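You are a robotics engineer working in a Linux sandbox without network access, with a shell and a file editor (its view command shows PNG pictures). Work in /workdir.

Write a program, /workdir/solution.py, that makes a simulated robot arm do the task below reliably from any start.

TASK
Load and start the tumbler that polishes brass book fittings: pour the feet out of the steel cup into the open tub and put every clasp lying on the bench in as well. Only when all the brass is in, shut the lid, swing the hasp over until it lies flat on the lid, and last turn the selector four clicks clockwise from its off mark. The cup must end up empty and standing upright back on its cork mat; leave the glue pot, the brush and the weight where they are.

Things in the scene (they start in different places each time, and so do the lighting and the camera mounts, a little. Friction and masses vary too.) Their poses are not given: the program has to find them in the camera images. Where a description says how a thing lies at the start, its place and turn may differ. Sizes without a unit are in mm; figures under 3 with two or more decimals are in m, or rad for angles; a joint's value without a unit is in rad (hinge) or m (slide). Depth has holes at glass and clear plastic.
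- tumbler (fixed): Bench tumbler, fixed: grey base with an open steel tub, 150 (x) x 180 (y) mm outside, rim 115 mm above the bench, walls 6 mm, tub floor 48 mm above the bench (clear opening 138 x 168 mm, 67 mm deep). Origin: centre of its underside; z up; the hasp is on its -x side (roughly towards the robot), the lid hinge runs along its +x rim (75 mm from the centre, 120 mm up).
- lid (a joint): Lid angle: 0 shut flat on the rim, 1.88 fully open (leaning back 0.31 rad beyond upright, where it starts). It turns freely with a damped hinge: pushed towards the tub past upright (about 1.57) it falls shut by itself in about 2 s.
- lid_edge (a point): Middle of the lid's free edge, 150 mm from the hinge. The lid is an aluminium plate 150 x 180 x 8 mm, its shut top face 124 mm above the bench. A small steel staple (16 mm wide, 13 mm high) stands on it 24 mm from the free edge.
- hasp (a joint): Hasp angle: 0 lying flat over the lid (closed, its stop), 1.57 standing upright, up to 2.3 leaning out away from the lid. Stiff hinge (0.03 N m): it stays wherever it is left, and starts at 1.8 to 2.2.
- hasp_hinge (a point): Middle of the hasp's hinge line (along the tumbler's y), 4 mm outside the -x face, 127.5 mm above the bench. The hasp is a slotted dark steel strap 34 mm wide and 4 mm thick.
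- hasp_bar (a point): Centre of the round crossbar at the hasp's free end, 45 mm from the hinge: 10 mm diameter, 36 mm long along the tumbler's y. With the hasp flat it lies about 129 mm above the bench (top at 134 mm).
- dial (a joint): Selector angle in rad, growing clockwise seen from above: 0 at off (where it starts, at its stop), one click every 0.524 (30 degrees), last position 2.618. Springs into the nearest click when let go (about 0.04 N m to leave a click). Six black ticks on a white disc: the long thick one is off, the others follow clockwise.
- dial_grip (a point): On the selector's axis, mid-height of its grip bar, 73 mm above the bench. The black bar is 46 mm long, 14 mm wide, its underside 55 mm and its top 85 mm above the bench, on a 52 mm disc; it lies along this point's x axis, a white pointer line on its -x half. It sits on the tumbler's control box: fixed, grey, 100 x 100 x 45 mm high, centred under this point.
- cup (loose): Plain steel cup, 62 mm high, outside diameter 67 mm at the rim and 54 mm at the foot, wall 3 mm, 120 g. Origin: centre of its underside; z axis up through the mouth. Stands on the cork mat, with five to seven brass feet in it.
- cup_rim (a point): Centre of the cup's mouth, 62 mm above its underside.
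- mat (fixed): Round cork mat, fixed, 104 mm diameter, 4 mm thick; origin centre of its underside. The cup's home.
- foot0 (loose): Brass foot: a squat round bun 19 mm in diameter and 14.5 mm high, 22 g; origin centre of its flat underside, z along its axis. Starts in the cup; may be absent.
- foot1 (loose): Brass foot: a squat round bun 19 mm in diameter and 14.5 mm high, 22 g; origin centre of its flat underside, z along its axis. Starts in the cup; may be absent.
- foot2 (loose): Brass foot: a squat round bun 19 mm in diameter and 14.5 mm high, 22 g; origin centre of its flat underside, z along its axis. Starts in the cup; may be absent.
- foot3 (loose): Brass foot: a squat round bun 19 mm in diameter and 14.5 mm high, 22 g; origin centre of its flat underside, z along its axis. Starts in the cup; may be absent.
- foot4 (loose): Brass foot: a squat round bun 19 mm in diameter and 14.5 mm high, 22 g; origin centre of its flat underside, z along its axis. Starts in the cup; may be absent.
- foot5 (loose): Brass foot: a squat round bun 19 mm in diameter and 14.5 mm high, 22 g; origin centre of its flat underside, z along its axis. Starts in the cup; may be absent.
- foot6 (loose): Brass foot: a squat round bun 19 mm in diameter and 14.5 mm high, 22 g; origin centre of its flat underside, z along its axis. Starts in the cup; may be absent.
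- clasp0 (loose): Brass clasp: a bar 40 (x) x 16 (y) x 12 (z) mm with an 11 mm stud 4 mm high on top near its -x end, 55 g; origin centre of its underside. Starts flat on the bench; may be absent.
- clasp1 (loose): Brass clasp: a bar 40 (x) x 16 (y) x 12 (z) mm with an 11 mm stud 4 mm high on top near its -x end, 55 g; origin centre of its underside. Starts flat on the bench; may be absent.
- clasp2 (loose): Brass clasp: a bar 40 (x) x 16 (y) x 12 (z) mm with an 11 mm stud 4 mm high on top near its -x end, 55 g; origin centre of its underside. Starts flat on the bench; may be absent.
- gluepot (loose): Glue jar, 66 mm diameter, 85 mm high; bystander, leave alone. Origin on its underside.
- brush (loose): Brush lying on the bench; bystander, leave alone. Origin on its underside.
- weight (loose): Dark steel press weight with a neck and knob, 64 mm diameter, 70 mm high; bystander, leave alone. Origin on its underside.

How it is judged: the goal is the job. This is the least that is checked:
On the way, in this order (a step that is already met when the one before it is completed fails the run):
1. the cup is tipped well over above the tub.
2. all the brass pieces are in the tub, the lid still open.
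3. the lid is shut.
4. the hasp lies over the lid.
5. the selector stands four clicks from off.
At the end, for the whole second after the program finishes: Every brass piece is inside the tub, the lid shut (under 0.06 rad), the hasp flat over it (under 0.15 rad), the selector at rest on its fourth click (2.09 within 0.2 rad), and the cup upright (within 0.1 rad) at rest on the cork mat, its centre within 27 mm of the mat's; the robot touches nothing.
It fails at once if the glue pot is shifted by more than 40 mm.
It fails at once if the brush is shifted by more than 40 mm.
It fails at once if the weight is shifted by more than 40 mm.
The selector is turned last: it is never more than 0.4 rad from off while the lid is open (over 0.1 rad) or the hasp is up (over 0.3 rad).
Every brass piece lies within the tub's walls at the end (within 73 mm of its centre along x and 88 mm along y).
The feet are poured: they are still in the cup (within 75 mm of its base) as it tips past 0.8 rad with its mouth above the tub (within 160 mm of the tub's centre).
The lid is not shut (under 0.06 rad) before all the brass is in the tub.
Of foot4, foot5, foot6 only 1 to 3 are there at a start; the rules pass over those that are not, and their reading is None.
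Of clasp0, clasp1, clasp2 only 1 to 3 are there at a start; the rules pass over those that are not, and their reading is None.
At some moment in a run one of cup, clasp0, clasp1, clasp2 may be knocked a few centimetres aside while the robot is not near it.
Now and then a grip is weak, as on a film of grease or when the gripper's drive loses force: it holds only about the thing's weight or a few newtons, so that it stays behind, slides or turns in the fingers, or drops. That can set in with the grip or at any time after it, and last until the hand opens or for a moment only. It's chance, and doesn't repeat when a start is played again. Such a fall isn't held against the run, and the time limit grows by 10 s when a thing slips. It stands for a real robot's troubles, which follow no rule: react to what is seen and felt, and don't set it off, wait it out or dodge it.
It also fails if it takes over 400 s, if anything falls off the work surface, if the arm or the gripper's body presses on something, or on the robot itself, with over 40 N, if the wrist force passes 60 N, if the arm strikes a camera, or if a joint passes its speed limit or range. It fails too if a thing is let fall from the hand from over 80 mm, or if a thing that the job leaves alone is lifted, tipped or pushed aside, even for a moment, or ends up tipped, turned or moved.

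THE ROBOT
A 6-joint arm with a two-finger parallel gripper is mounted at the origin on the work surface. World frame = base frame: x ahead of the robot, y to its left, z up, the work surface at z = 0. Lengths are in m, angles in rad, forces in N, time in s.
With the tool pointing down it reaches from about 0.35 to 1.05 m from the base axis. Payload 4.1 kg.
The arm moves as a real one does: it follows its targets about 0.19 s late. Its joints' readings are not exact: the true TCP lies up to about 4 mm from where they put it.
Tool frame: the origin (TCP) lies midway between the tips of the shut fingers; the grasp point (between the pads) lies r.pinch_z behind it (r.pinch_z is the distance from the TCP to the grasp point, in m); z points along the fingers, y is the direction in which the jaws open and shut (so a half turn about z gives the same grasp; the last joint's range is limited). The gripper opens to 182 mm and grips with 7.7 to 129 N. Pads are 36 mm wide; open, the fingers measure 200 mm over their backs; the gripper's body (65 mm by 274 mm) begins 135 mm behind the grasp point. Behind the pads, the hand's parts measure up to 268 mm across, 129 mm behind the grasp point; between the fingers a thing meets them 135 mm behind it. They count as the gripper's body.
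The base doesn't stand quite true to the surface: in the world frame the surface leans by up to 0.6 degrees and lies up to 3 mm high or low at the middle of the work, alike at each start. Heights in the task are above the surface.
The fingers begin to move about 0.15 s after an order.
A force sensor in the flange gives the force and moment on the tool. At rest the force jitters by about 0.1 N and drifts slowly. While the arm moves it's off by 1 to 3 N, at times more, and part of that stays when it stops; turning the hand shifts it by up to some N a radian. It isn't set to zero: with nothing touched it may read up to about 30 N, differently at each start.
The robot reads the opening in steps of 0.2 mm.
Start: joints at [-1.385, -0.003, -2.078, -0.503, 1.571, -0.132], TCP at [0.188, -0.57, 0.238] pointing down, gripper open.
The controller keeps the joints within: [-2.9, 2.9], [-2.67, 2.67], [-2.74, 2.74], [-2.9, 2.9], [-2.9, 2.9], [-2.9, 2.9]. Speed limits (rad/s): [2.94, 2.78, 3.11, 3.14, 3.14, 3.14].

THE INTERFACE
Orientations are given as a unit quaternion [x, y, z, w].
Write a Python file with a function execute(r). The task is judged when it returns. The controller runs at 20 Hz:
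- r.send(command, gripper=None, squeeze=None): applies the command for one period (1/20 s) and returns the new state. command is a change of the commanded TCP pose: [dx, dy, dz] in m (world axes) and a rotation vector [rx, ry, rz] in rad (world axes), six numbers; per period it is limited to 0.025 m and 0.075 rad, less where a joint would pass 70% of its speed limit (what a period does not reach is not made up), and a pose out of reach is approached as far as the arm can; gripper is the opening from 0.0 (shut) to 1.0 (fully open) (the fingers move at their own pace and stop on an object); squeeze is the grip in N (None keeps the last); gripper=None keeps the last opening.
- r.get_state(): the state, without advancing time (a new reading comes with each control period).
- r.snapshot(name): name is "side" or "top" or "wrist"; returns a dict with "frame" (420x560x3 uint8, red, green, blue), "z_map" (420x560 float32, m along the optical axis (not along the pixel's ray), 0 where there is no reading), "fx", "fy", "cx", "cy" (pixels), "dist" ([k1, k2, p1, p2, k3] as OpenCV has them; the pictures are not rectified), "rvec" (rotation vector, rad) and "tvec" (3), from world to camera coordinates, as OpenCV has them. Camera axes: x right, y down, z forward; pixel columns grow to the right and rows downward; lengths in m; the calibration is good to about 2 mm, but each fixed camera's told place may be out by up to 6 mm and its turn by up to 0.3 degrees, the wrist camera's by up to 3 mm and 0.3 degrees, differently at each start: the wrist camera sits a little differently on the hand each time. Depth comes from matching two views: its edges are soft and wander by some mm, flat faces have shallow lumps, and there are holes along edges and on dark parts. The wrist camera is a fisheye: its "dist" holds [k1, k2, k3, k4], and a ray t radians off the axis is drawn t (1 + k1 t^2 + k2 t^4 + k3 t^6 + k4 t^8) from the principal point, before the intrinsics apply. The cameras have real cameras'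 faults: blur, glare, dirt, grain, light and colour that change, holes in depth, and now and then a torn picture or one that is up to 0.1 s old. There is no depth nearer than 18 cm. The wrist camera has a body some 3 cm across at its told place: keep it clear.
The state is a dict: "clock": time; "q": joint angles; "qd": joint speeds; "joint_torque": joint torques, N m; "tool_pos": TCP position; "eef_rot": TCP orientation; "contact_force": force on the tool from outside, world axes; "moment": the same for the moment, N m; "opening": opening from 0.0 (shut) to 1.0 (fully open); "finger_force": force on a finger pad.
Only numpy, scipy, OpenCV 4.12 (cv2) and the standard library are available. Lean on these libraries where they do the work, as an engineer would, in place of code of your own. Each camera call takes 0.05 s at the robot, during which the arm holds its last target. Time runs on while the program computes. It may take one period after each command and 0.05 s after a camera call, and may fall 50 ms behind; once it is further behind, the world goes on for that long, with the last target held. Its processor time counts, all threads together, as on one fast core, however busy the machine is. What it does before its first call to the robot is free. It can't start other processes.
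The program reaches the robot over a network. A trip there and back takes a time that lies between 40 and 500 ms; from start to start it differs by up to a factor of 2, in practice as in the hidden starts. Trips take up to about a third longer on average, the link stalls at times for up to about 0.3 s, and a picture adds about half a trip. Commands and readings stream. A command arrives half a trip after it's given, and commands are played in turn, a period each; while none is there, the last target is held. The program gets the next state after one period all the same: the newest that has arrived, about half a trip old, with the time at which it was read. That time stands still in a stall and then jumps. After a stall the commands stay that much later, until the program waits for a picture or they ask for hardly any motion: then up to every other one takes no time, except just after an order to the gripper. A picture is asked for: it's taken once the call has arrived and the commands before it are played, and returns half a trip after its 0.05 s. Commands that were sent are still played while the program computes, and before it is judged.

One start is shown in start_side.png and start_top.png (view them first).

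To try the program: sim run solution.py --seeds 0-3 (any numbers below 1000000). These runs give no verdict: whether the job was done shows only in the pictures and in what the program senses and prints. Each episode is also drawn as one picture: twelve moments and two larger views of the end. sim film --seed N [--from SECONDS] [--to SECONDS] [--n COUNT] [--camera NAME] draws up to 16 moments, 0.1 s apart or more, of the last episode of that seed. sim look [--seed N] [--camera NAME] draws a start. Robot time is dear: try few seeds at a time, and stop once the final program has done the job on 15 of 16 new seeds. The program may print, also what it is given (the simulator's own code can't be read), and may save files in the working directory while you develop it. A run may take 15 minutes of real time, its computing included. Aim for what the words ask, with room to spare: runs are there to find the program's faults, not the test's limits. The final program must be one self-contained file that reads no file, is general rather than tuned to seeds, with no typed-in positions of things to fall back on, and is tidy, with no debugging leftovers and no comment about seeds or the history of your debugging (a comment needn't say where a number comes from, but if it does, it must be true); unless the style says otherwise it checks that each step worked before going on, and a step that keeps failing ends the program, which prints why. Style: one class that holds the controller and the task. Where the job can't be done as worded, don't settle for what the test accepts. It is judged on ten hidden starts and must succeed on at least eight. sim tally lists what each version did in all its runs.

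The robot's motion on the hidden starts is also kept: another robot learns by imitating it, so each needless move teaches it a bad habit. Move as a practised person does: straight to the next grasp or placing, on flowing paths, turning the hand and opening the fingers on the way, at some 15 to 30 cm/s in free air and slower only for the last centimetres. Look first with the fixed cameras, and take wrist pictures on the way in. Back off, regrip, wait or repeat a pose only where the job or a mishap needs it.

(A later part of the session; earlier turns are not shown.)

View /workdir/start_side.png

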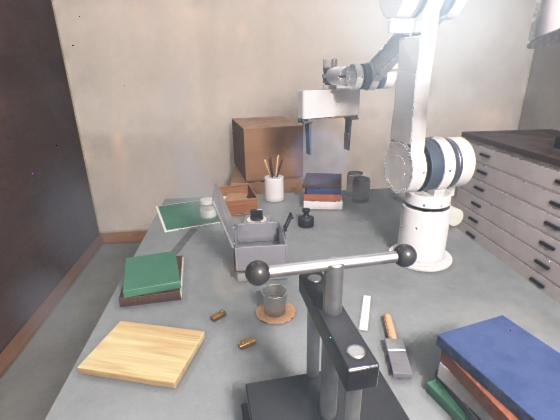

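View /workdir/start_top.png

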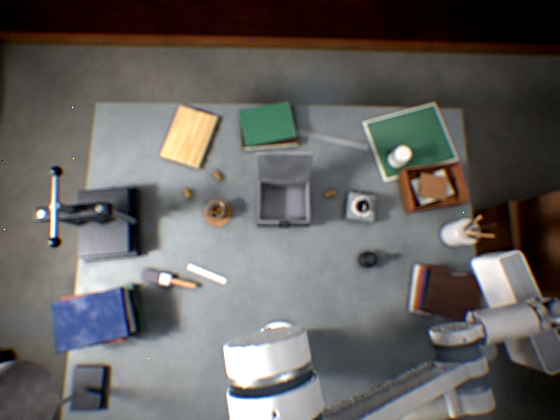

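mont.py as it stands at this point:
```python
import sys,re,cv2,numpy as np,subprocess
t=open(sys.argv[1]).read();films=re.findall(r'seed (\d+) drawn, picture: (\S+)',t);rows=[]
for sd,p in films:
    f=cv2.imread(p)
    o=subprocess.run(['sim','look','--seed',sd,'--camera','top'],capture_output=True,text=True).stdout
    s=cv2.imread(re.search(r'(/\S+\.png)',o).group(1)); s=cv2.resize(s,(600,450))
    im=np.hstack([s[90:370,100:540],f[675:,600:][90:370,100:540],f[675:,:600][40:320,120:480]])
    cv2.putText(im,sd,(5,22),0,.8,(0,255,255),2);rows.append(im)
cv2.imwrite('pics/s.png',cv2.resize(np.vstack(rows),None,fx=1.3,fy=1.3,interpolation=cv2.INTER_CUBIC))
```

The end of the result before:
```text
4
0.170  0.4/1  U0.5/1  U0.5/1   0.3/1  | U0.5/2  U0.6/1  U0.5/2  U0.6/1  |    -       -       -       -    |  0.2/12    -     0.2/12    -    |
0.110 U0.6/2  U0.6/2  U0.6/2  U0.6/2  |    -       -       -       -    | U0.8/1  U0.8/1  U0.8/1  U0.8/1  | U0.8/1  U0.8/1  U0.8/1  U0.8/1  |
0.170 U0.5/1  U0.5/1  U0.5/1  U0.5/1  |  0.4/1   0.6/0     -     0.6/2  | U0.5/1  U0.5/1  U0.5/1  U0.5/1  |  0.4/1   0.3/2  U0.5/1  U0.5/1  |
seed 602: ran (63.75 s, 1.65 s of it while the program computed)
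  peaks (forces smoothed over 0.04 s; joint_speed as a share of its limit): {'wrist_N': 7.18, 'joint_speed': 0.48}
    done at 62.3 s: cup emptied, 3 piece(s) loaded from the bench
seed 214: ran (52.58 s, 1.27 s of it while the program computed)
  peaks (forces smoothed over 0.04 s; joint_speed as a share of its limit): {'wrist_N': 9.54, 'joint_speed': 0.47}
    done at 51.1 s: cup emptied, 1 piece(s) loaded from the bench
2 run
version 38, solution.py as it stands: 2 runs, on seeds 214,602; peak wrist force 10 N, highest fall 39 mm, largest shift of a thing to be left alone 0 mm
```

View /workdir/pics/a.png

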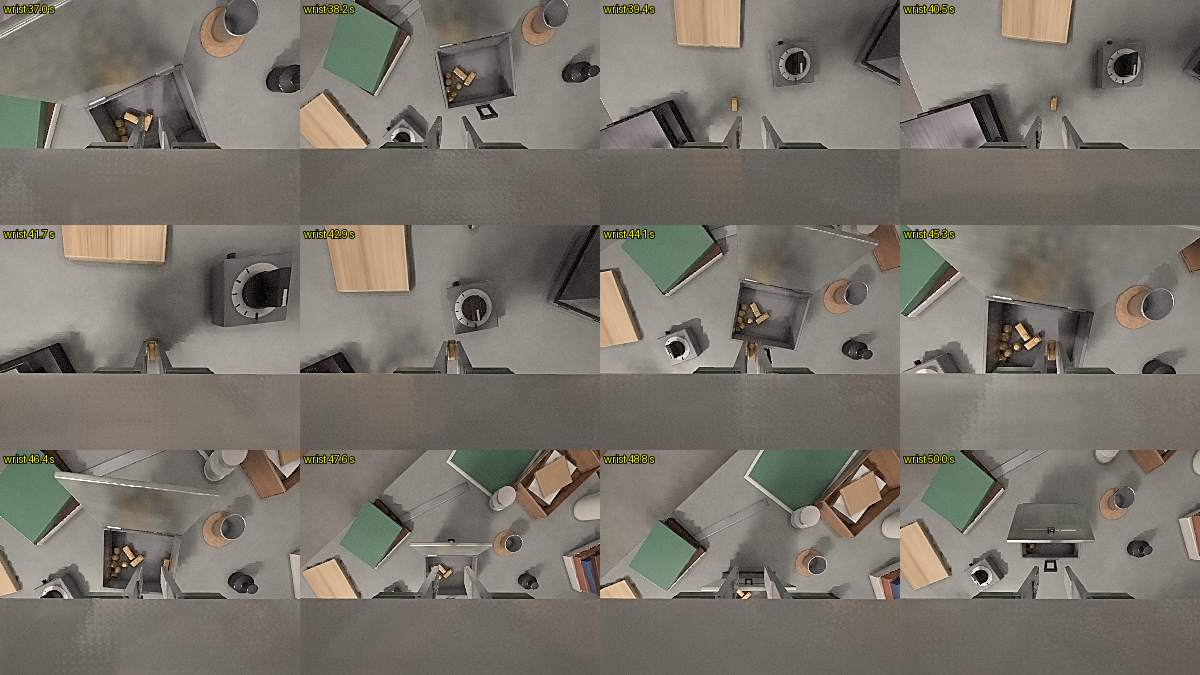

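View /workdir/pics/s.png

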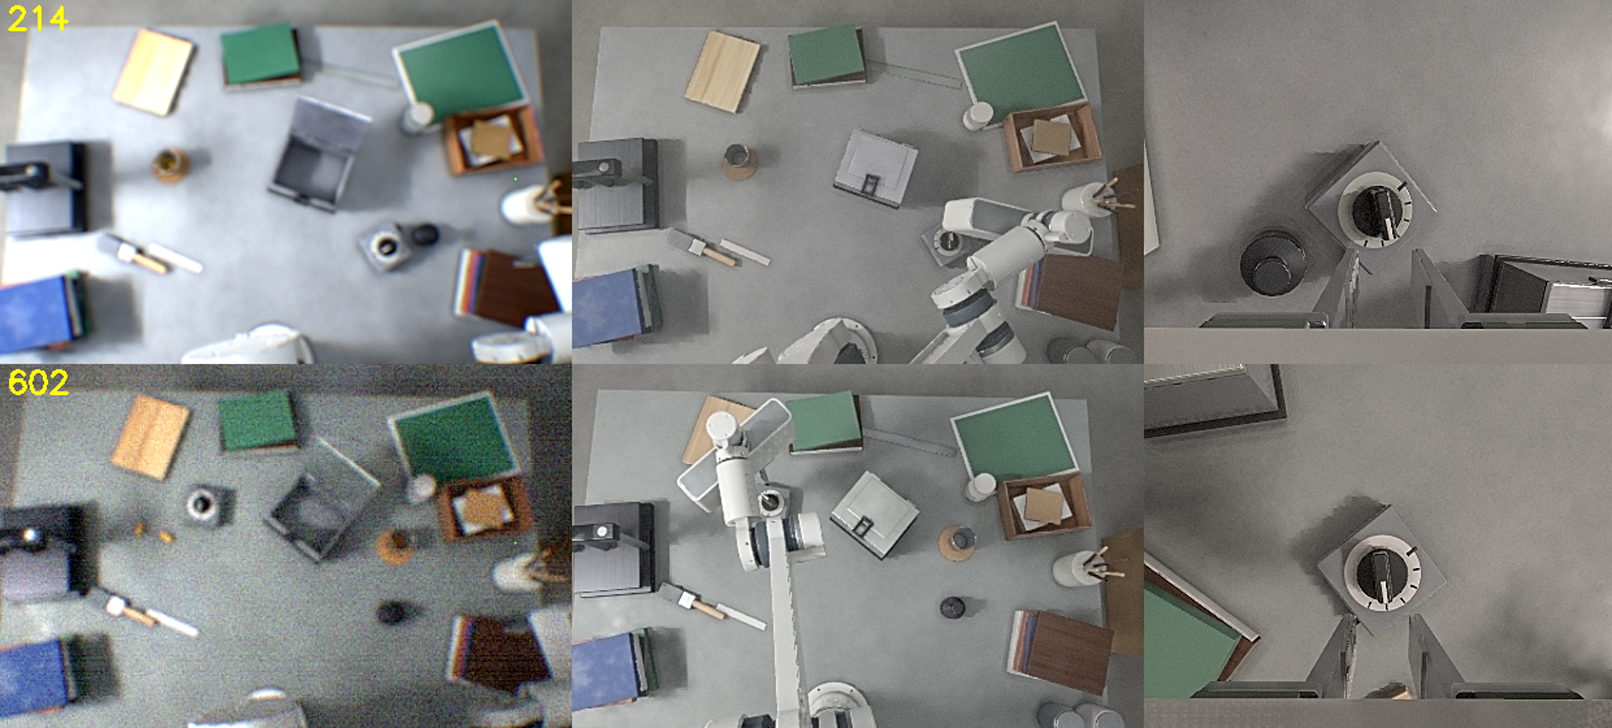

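```bash
cd /workdir && python3 - <<'EOF'
import ast,re
s=open('solution.py').read();t=ast.parse(s)
for n in ast.walk(t):
    if isinstance(n,ast.FunctionDef):
        if len(re.findall(r'\b%s\b'%n.name,s))<2 and n.name not in('execute','__init__'):print('unused fn',n.name)
        st={x.id for x in ast.walk(n) if isinstance(x,ast.Name) and isinstance(x.ctx,ast.Store)}|{a.arg for a in n.args.args}
        ld={x.id for x in ast.walk(n) if isinstance(x,ast.Name) and isinstance(x.ctx,ast.Load)}
        if st-ld-{'_','self'}:print(n.name,'unused',st-ld-{'_','self'})
for c in set(re.findall(r'\b[A-Z][A-Z_]{2,}\b',s)):
    if len(re.findall(r'\b%s\b'%c,s))<2:print('const',c)
for a in set(re.findall(r'self\.(\w+)',s)):
    if len(re.findall(r'\b%s\b'%a,s))<2:print('attr',a)
EOF
grep -n -i "seed\|debug\|open(" solution.py; wc -l solution.py; sim run solution.py --seeds 700-703 > o1.txt 2>&1; grep -v "drawn\|printed:" o1.txt | cut -c1-200; sim tally | tail -1; python3 mont.py o1.txt
```

View /workdir/pics/s.png

```text
const MORPH_CLOSE
const CC_STAT_AREA
1425 solution.py
seed 700: ran (47.69 s, 1.33 s of it while the program computed)
  peaks (forces smoothed over 0.04 s; joint_speed as a share of its limit): {'wrist_N': 9.54, 'joint_speed': 0.48}
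    done at 46.3 s: cup emptied, 1 piece(s) loaded from the bench
seed 701: ran (55.86 s, 1.58 s of it while the program computed)
  peaks (forces smoothed over 0.04 s; joint_speed as a share of its limit): {'wrist_N': 21.6, 'joint_speed': 0.47}
    30.5 s: load_piece: the hand met something
    done at 54.4 s: cup emptied, 2 piece(s) loaded from the bench
seed 702: ran (57.05 s, 1.43 s of it while the program computed)
  peaks (forces smoothed over 0.04 s; joint_speed as a share of its limit): {'wrist_N': 7.16, 'joint_speed': 0.47}
    done at 55.6 s: cup emptied, 2 piece(s) loaded from the bench
seed 703: ran (65.86 s, 1.49 s of it while the program computed)
  peaks (forces smoothed over 0.04 s; joint_speed as a share of its limit): {'wrist_N': 6.54, 'joint_speed': 0.48}
    29.8 s: load_piece: the load slipped out of the fingers
    done at 64.4 s: cup emptied, 2 piece(s) loaded from the bench
4 run
version 38, solution.py as it stands: 6 runs, on seeds 214,602,700-703; peak wrist force 22 N, highest fall 47 mm, largest shift of a thing to be left alone 0 mm
```

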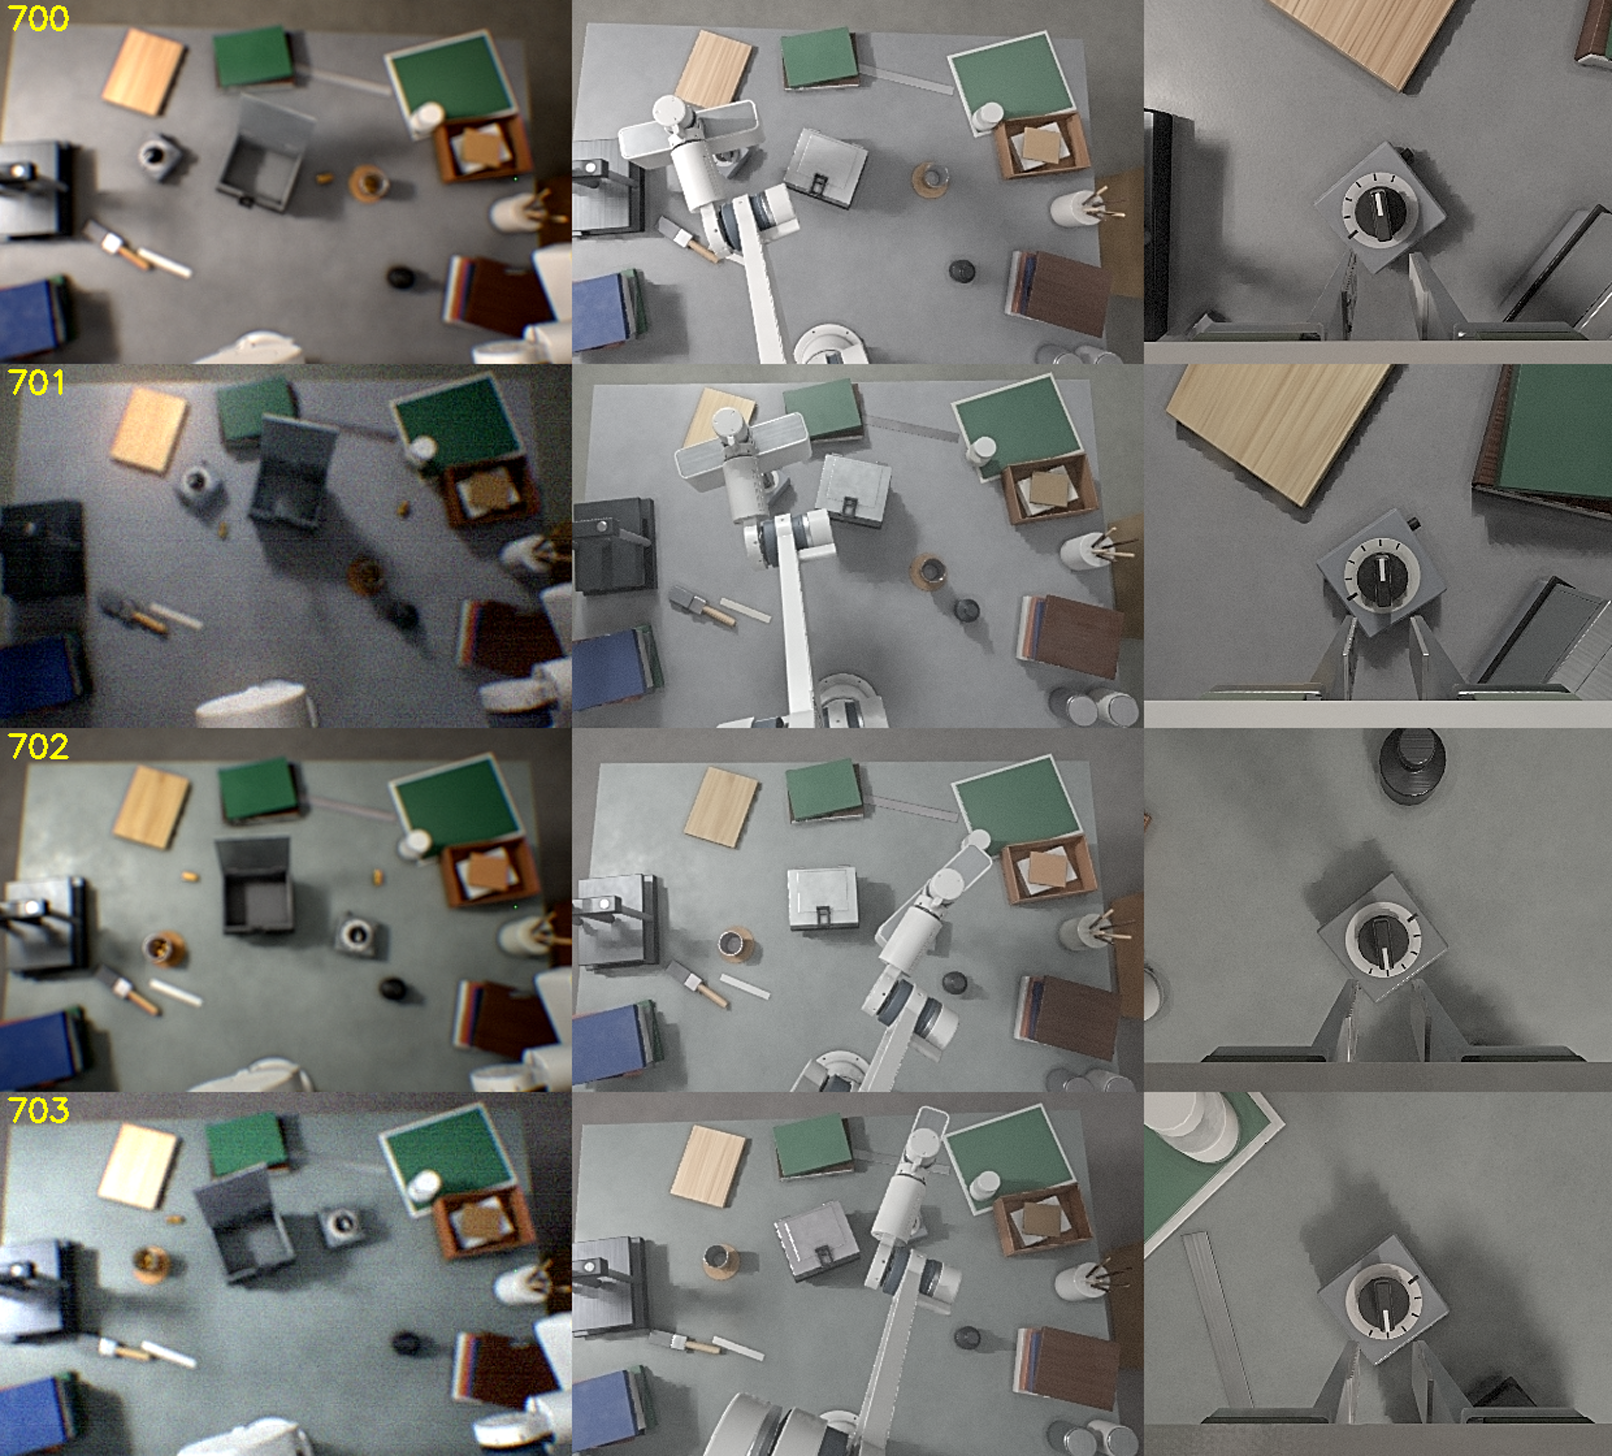

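```bash
cd /workdir && p=$(sim film --seed 701 --from 28.3 --to 31.3 --n 12 --camera wrist | grep -o '/.*png'); cp $p pics/a.png; p=$(sim film --seed 703 --from 26 --to 50 --n 16 --camera wrist | grep -o '/.*png'); cp $p pics/b.png
```

View /workdir/pics/a.png

View /workdir/pics/b.png

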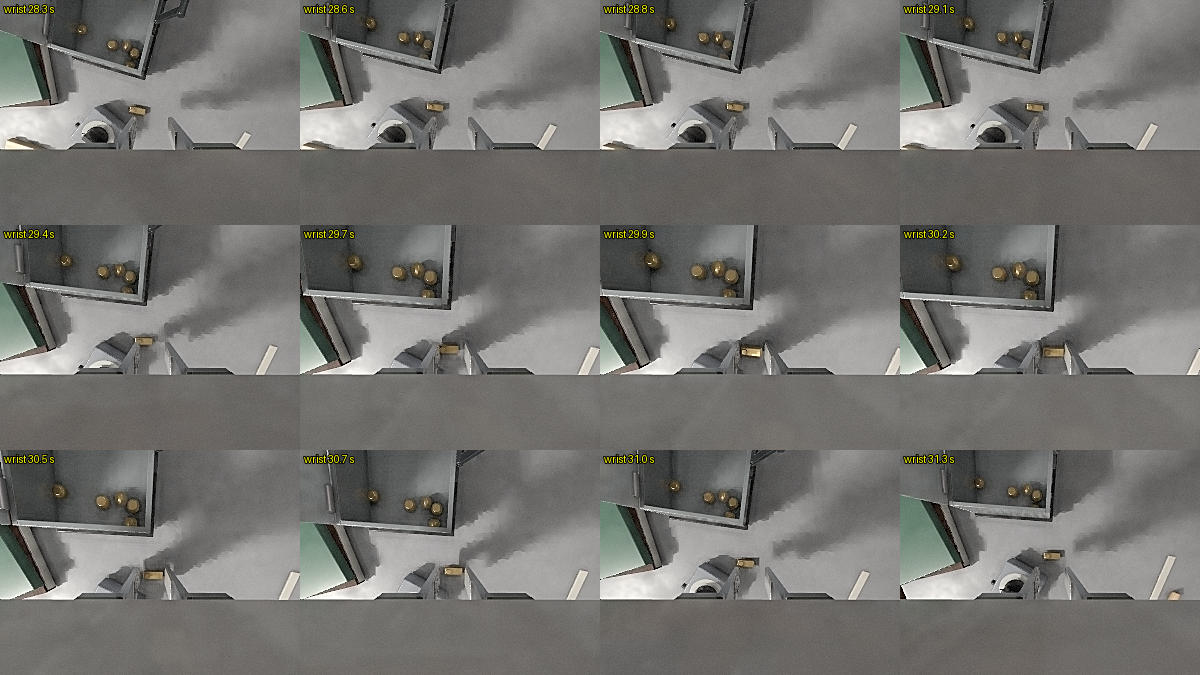

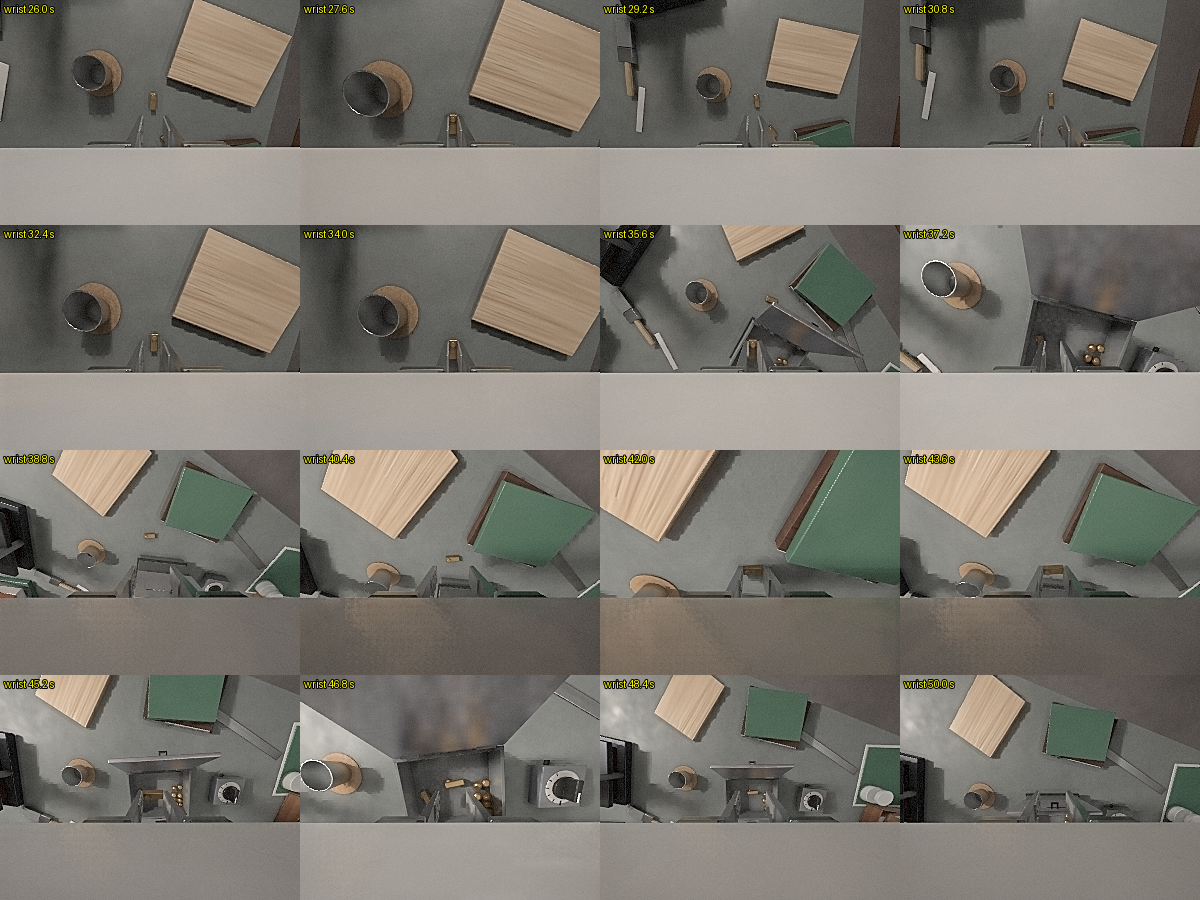

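```bash
cd /workdir && sim run solution.py --seeds 704-707 > o2.txt 2>&1; grep -v "drawn\|printed:" o2.txt | cut -c1-200; sim tally | tail -1; python3 mont.py o2.txt
```

View /workdir/pics/s.png

```text
seed 704: ran (65.28 s, 1.57 s of it while the program computed)
  peaks (forces smoothed over 0.04 s; joint_speed as a share of its limit): {'wrist_N': 6.99, 'joint_speed': 0.48}
    done at 63.8 s: cup emptied, 3 piece(s) loaded from the bench
seed 705: ran (67.37 s, 1.52 s of it while the program computed)
  peaks (forces smoothed over 0.04 s; joint_speed as a share of its limit): {'wrist_N': 7.38, 'joint_speed': 0.47}
    56.5 s: the cup is not seen on the middle of its mat
    done at 65.9 s: cup emptied, 2 piece(s) loaded from the bench
seed 706: ran (60.28 s, 1.58 s of it while the program computed)
  peaks (forces smoothed over 0.04 s; joint_speed as a share of its limit): {'wrist_N': 7.62, 'joint_speed': 0.47}
    done at 58.9 s: cup emptied, 3 piece(s) loaded from the bench
seed 707: ran (61.68 s, 1.65 s of it while the program computed)
  peaks (forces smoothed over 0.04 s; joint_speed as a share of its limit): {'wrist_N': 9.13, 'joint_speed': 0.48}
    done at 60.2 s: cup emptied, 3 piece(s) loaded from the bench
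4 run
version 38, solution.py as it stands: 10 runs, on seeds 214,602,700-707; peak wrist force 22 N, highest fall 56 mm, largest shift of a thing to be left alone 0 mm
```

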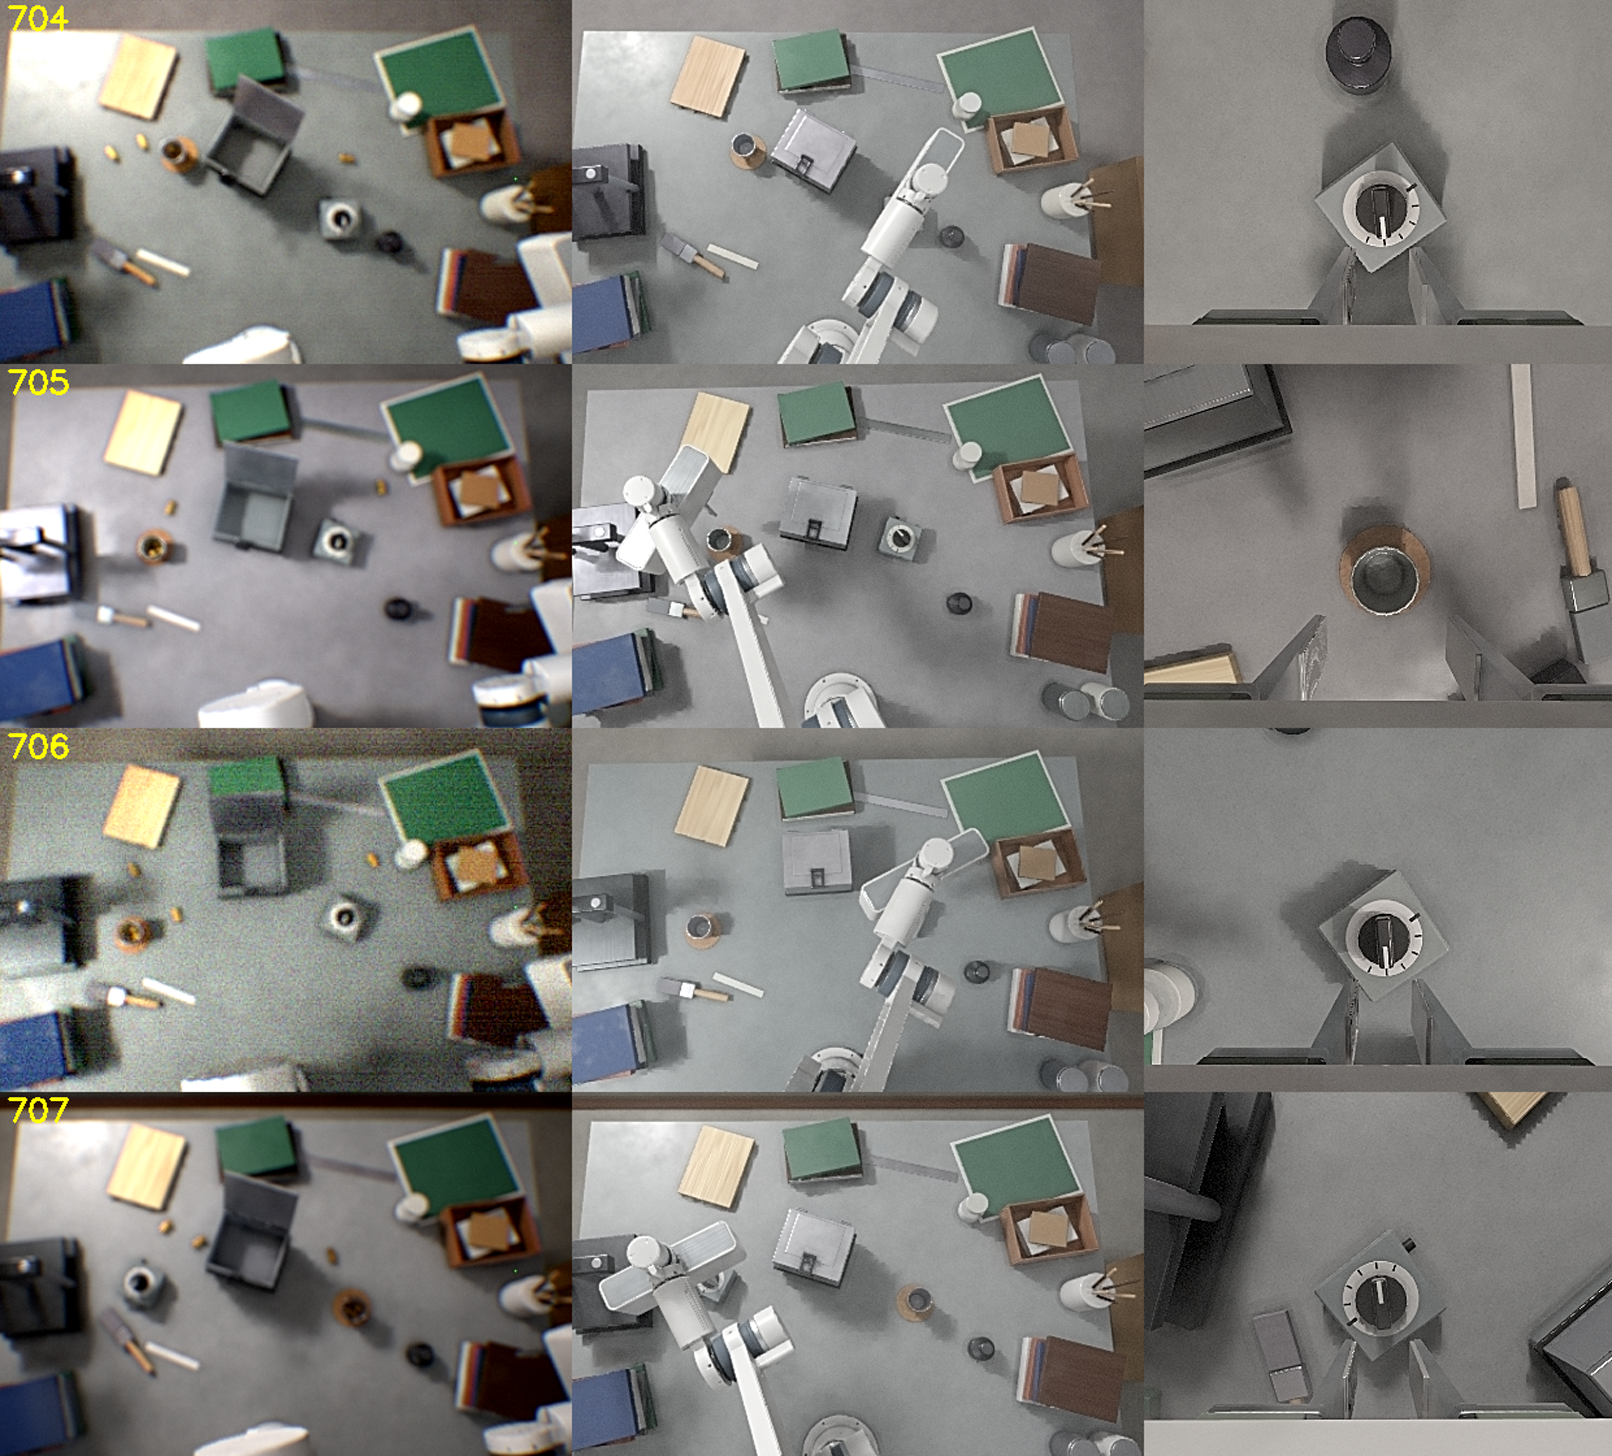

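```bash
cd /workdir && sim run solution.py --seeds 708-711 > o3.txt 2>&1; grep -v "drawn\|printed:" o3.txt | cut -c1-200; sim tally | tail -1; python3 mont.py o3.txt
```

View /workdir/pics/s.png

```text
seed 708: ran (79.82 s, 1.91 s of it while the program computed)
  peaks (forces smoothed over 0.04 s; joint_speed as a share of its limit): {'wrist_N': 8.58, 'joint_speed': 0.48}
    31.2 s: load_piece: the load slipped out of the fingers
    60.7 s: the cup is not seen on the middle of its mat
    done at 78.3 s: cup emptied, 2 piece(s) loaded from the bench
seed 709: ran (46.9 s, 1.32 s of it while the program computed)
  peaks (forces smoothed over 0.04 s; joint_speed as a share of its limit): {'wrist_N': 7.9, 'joint_speed': 0.48}
    done at 45.5 s: cup emptied, 1 piece(s) loaded from the bench
seed 710: ran (60.86 s, 1.54 s of it while the program computed)
  peaks (forces smoothed over 0.04 s; joint_speed as a share of its limit): {'wrist_N': 6.99, 'joint_speed': 0.48}
    done at 59.4 s: cup emptied, 3 piece(s) loaded from the bench
seed 711: ran (64.72 s, 1.6 s of it while the program computed)
  peaks (forces smoothed over 0.04 s; joint_speed as a share of its limit): {'wrist_N': 6.81, 'joint_speed': 0.48}
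    done at 63.2 s: cup emptied, 3 piece(s) loaded from the bench
4 run
version 38, solution.py as it stands: 14 runs, on seeds 214,602,700-711; peak wrist force 22 N, highest fall 56 mm, largest shift of a thing to be left alone 0 mm
```

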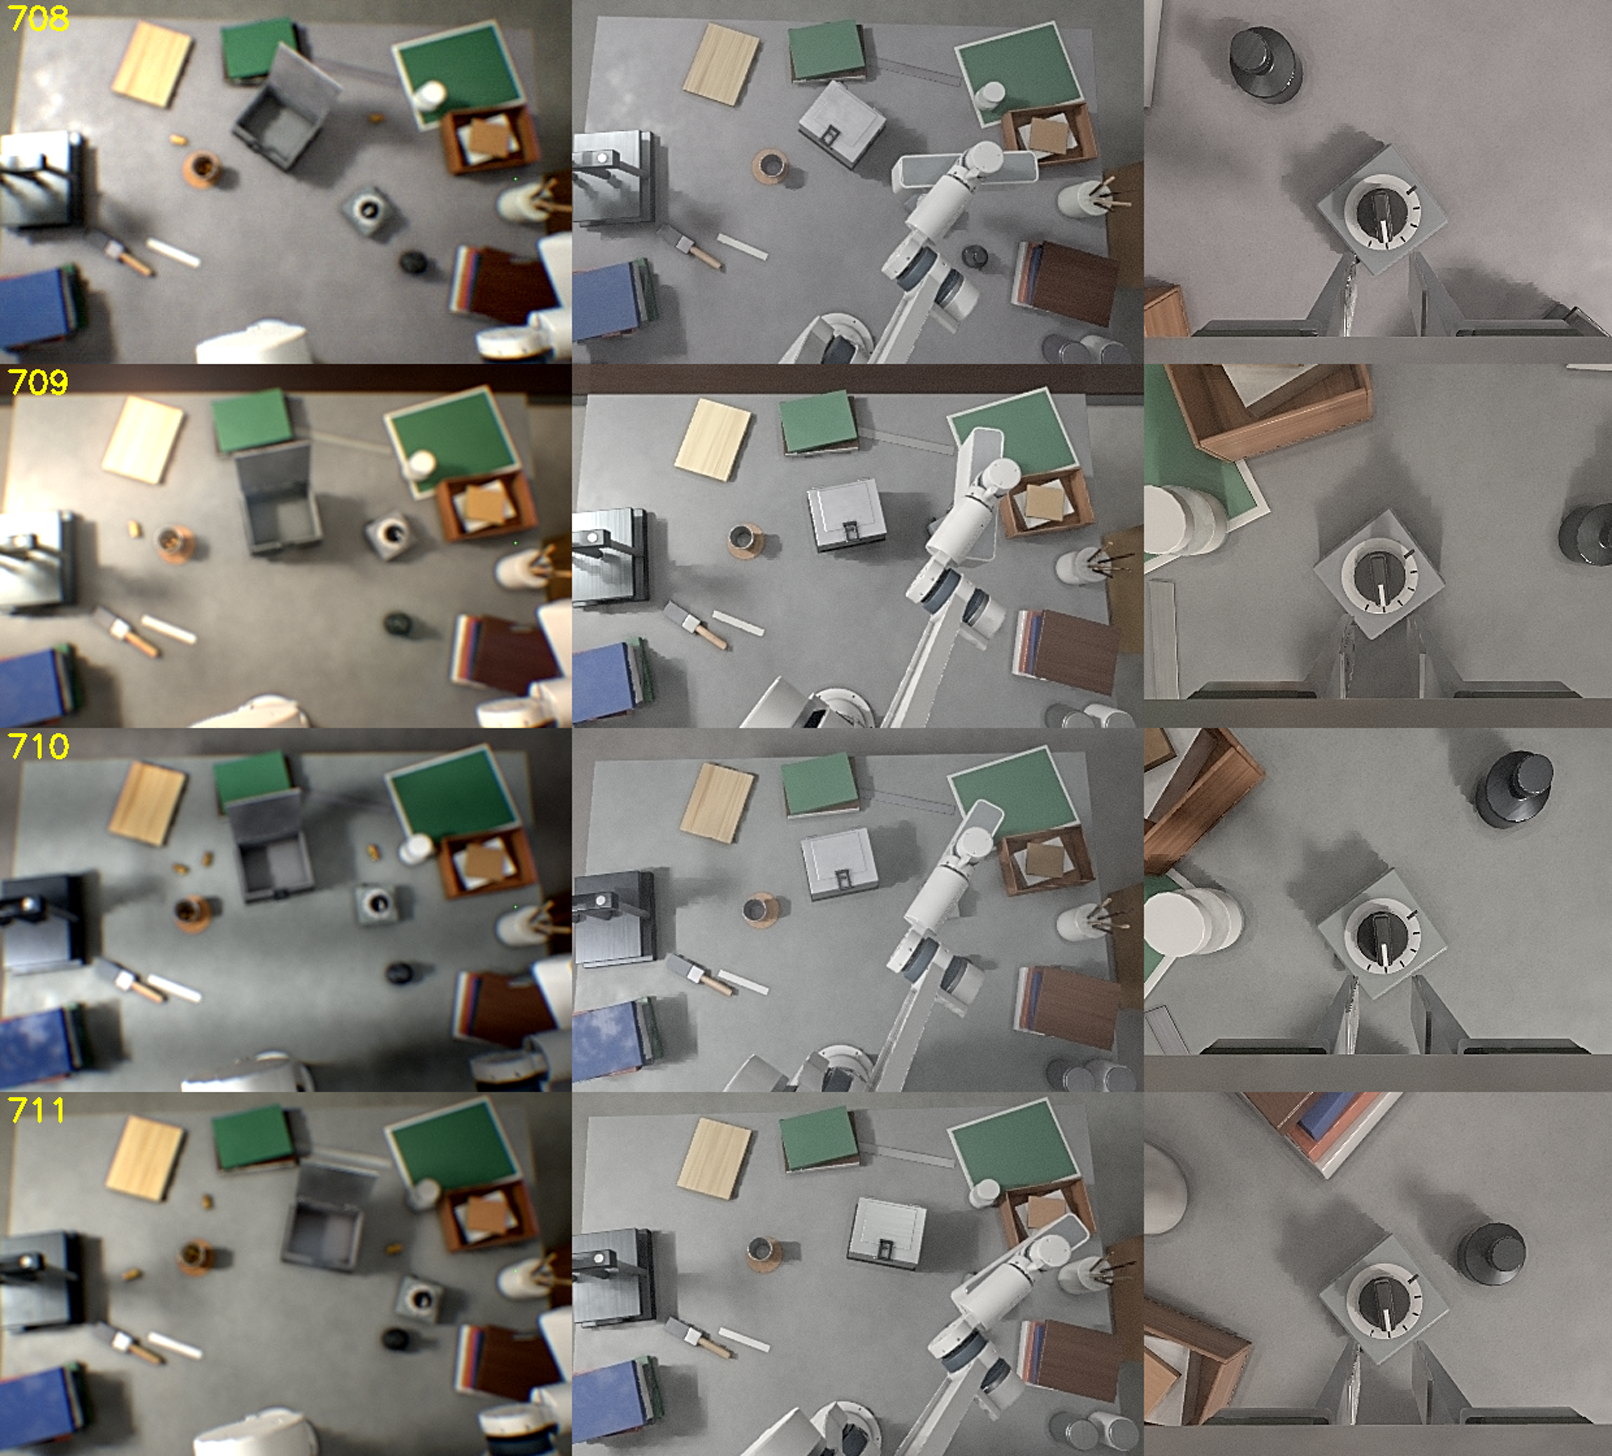

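```bash
cd /workdir && sim run solution.py --seeds 712-715 > o4.txt 2>&1; grep -v "drawn\|printed:" o4.txt | cut -c1-200; sim tally | tail -12 | cut -c1-170; cmp solution.py final7.py && echo same; python3 mont.py o4.txt; p=$(sim film --seed 705 --from 55.8 --to 56.4 --n 2 --camera wrist | grep -o '/.*png'); cp $p pics/a.png
```

View /workdir/pics/s.png

View /workdir/pics/a.png

```text
seed 712: ran (71.09 s, 1.77 s of it while the program computed)
  peaks (forces smoothed over 0.04 s; joint_speed as a share of its limit): {'wrist_N': 10.23, 'joint_speed': 0.48}
    42.2 s: load_piece: there is no brass where it seemed to be
    done at 69.6 s: cup emptied, 3 piece(s) loaded from the bench
seed 713: ran (61.65 s, 1.4 s of it while the program computed)
  peaks (forces smoothed over 0.04 s; joint_speed as a share of its limit): {'wrist_N': 7.47, 'joint_speed': 0.48}
    done at 60.2 s: cup emptied, 2 piece(s) loaded from the bench
seed 714: ran (64.05 s, 1.49 s of it while the program computed)
  peaks (forces smoothed over 0.04 s; joint_speed as a share of its limit): {'wrist_N': 7.64, 'joint_speed': 0.48}
    done at 62.6 s: cup emptied, 3 piece(s) loaded from the bench
seed 715: ran (51.45 s, 1.43 s of it while the program computed)
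  peaks (forces smoothed over 0.04 s; joint_speed as a share of its limit): {'wrist_N': 6.87, 'joint_speed': 0.48}
    done at 50.0 s: cup emptied, 2 piece(s) loaded from the bench
4 run
version 27, dev.py: 1 runs, on seeds 102; peak wrist force 7 N, highest fall 70 mm, largest shift of a thing to be left alone 0 mm
version 28, solution.py: 16 runs, on seeds 200-215; peak wrist force 10 N, highest fall 93 mm, largest shift of a thing to be left alone 0 mm
version 29, dev.py: 1 runs, on seeds 214; peak wrist force 7 N, highest fall 36 mm, largest shift of a thing to be left alone 0 mm
version 30, dev.py: 2 runs, on seeds 214,309; peak wrist force 7 N, highest fall 38 mm, largest shift of a thing to be left alone 0 mm
version 31, solution.py: 12 runs, on seeds 300-311; peak wrist force 12 N, highest fall 58 mm, largest shift of a thing to be left alone 0 mm
version 32, dev.py: 1 runs, on seeds 309; peak wrist force 7 N, highest fall 40 mm, largest shift of a thing to be left alone 0 mm
version 33, solution.py: 8 runs, on seeds 309,400-406; peak wrist force 10 N, highest fall 42 mm, largest shift of a thing to be left alone 0 mm
version 34, dev.py: 1 runs, on seeds 405; peak wrist force 6 N, highest fall 40 mm, largest shift of a thing to be left alone 0 mm
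version 35, solution.py: 14 runs, on seeds 400,405,500-511; peak wrist force 10 N, highest fall 61 mm, largest shift of a thing to be left alone 0 mm
version 36, dev.py: 1 runs, on seeds 509; peak wrist force 9 N, highest fall 38 mm, largest shift of a thing to be left alone 0 mm
version 37, solution.py: 5 runs, on seeds 509,600-603; peak wrist force 8 N, highest fall 52 mm, largest shift of a thing to be left alone 0 mm
version 38, solution.py as it stands: 18 runs, on seeds 214,602,700-715; peak wrist force 22 N, highest fall 58 mm, largest shift of a thing to be left alone 0 mm
same
```

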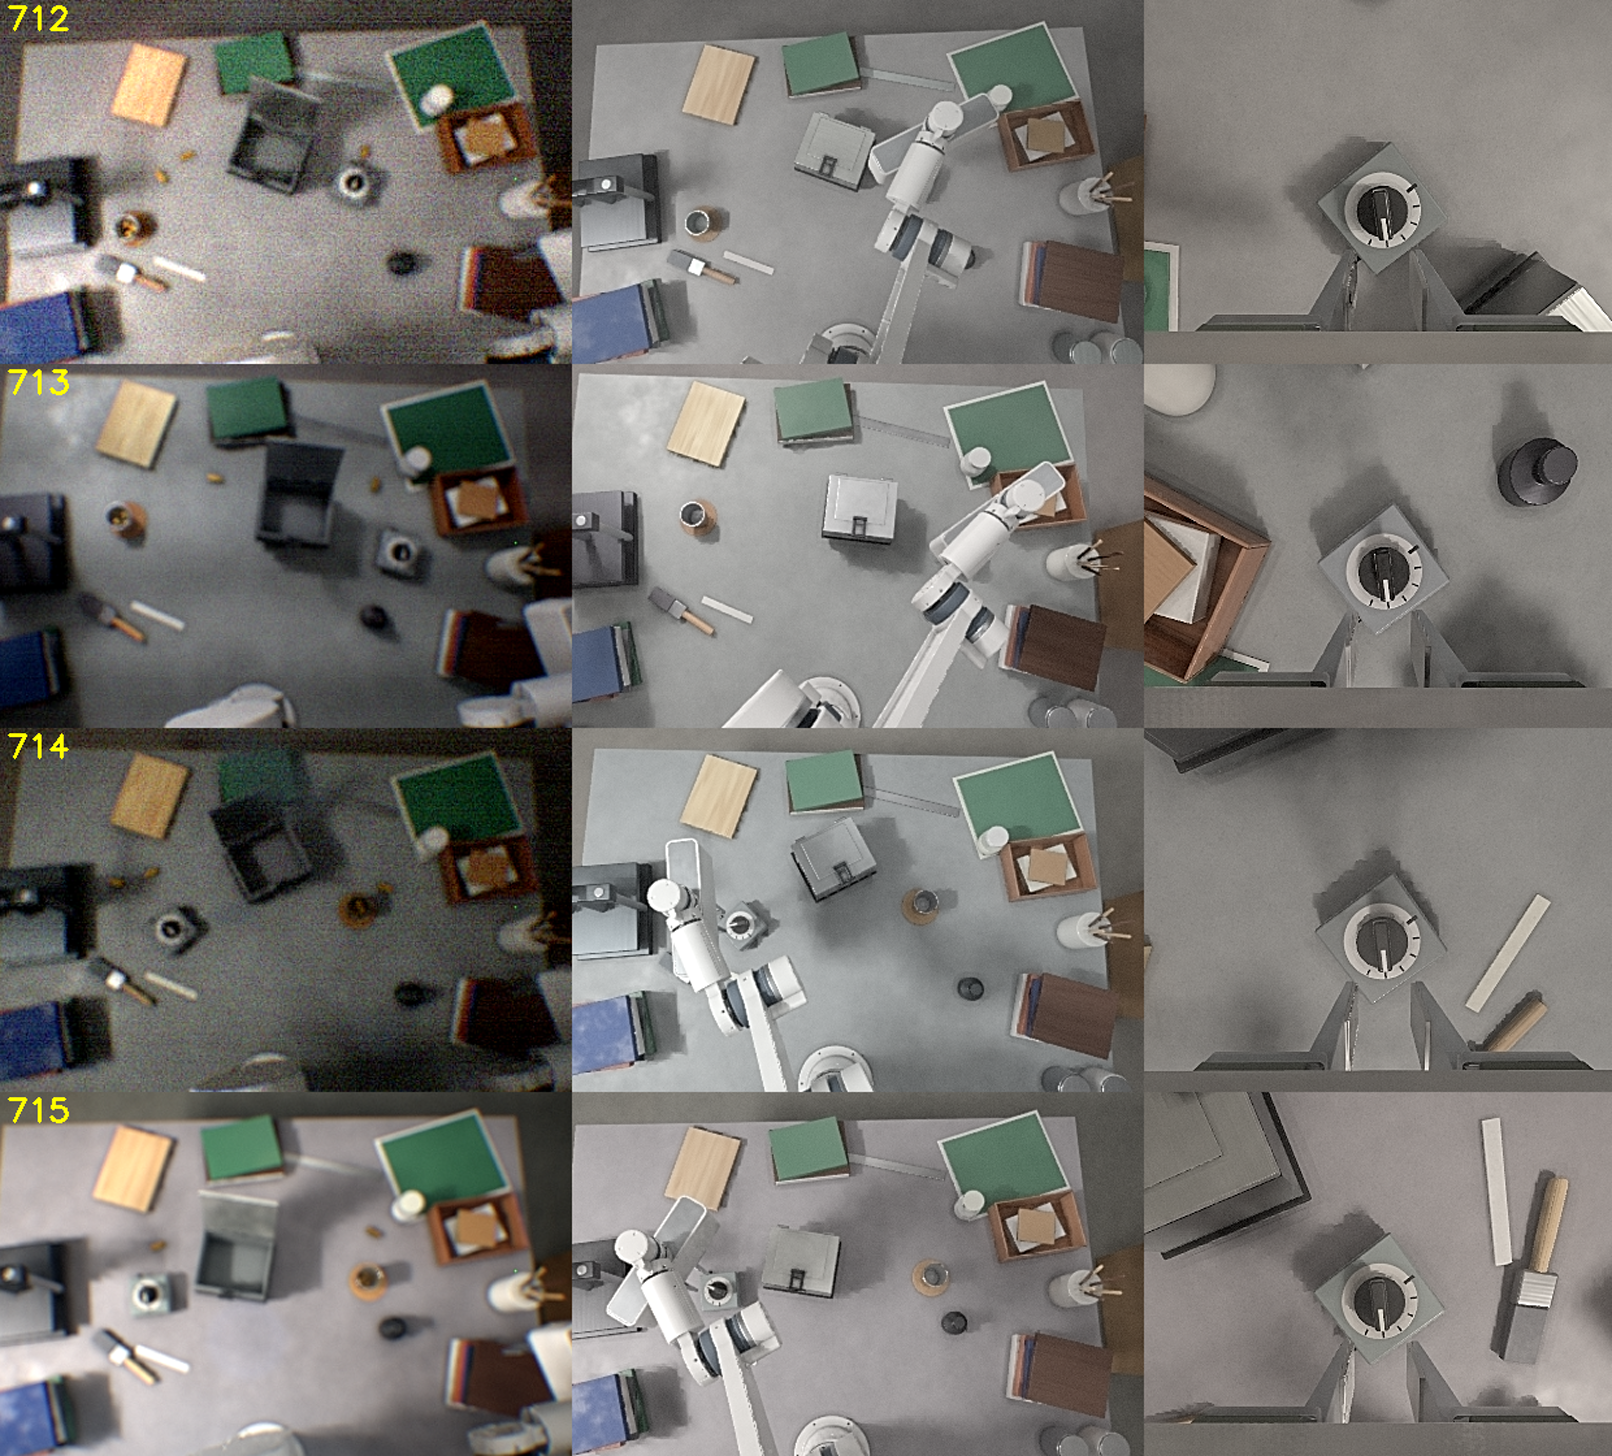

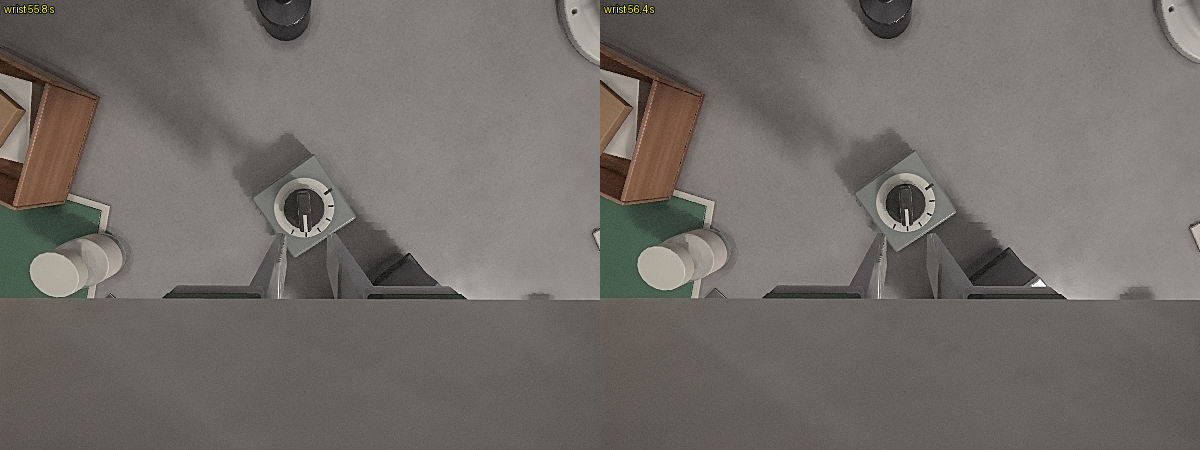

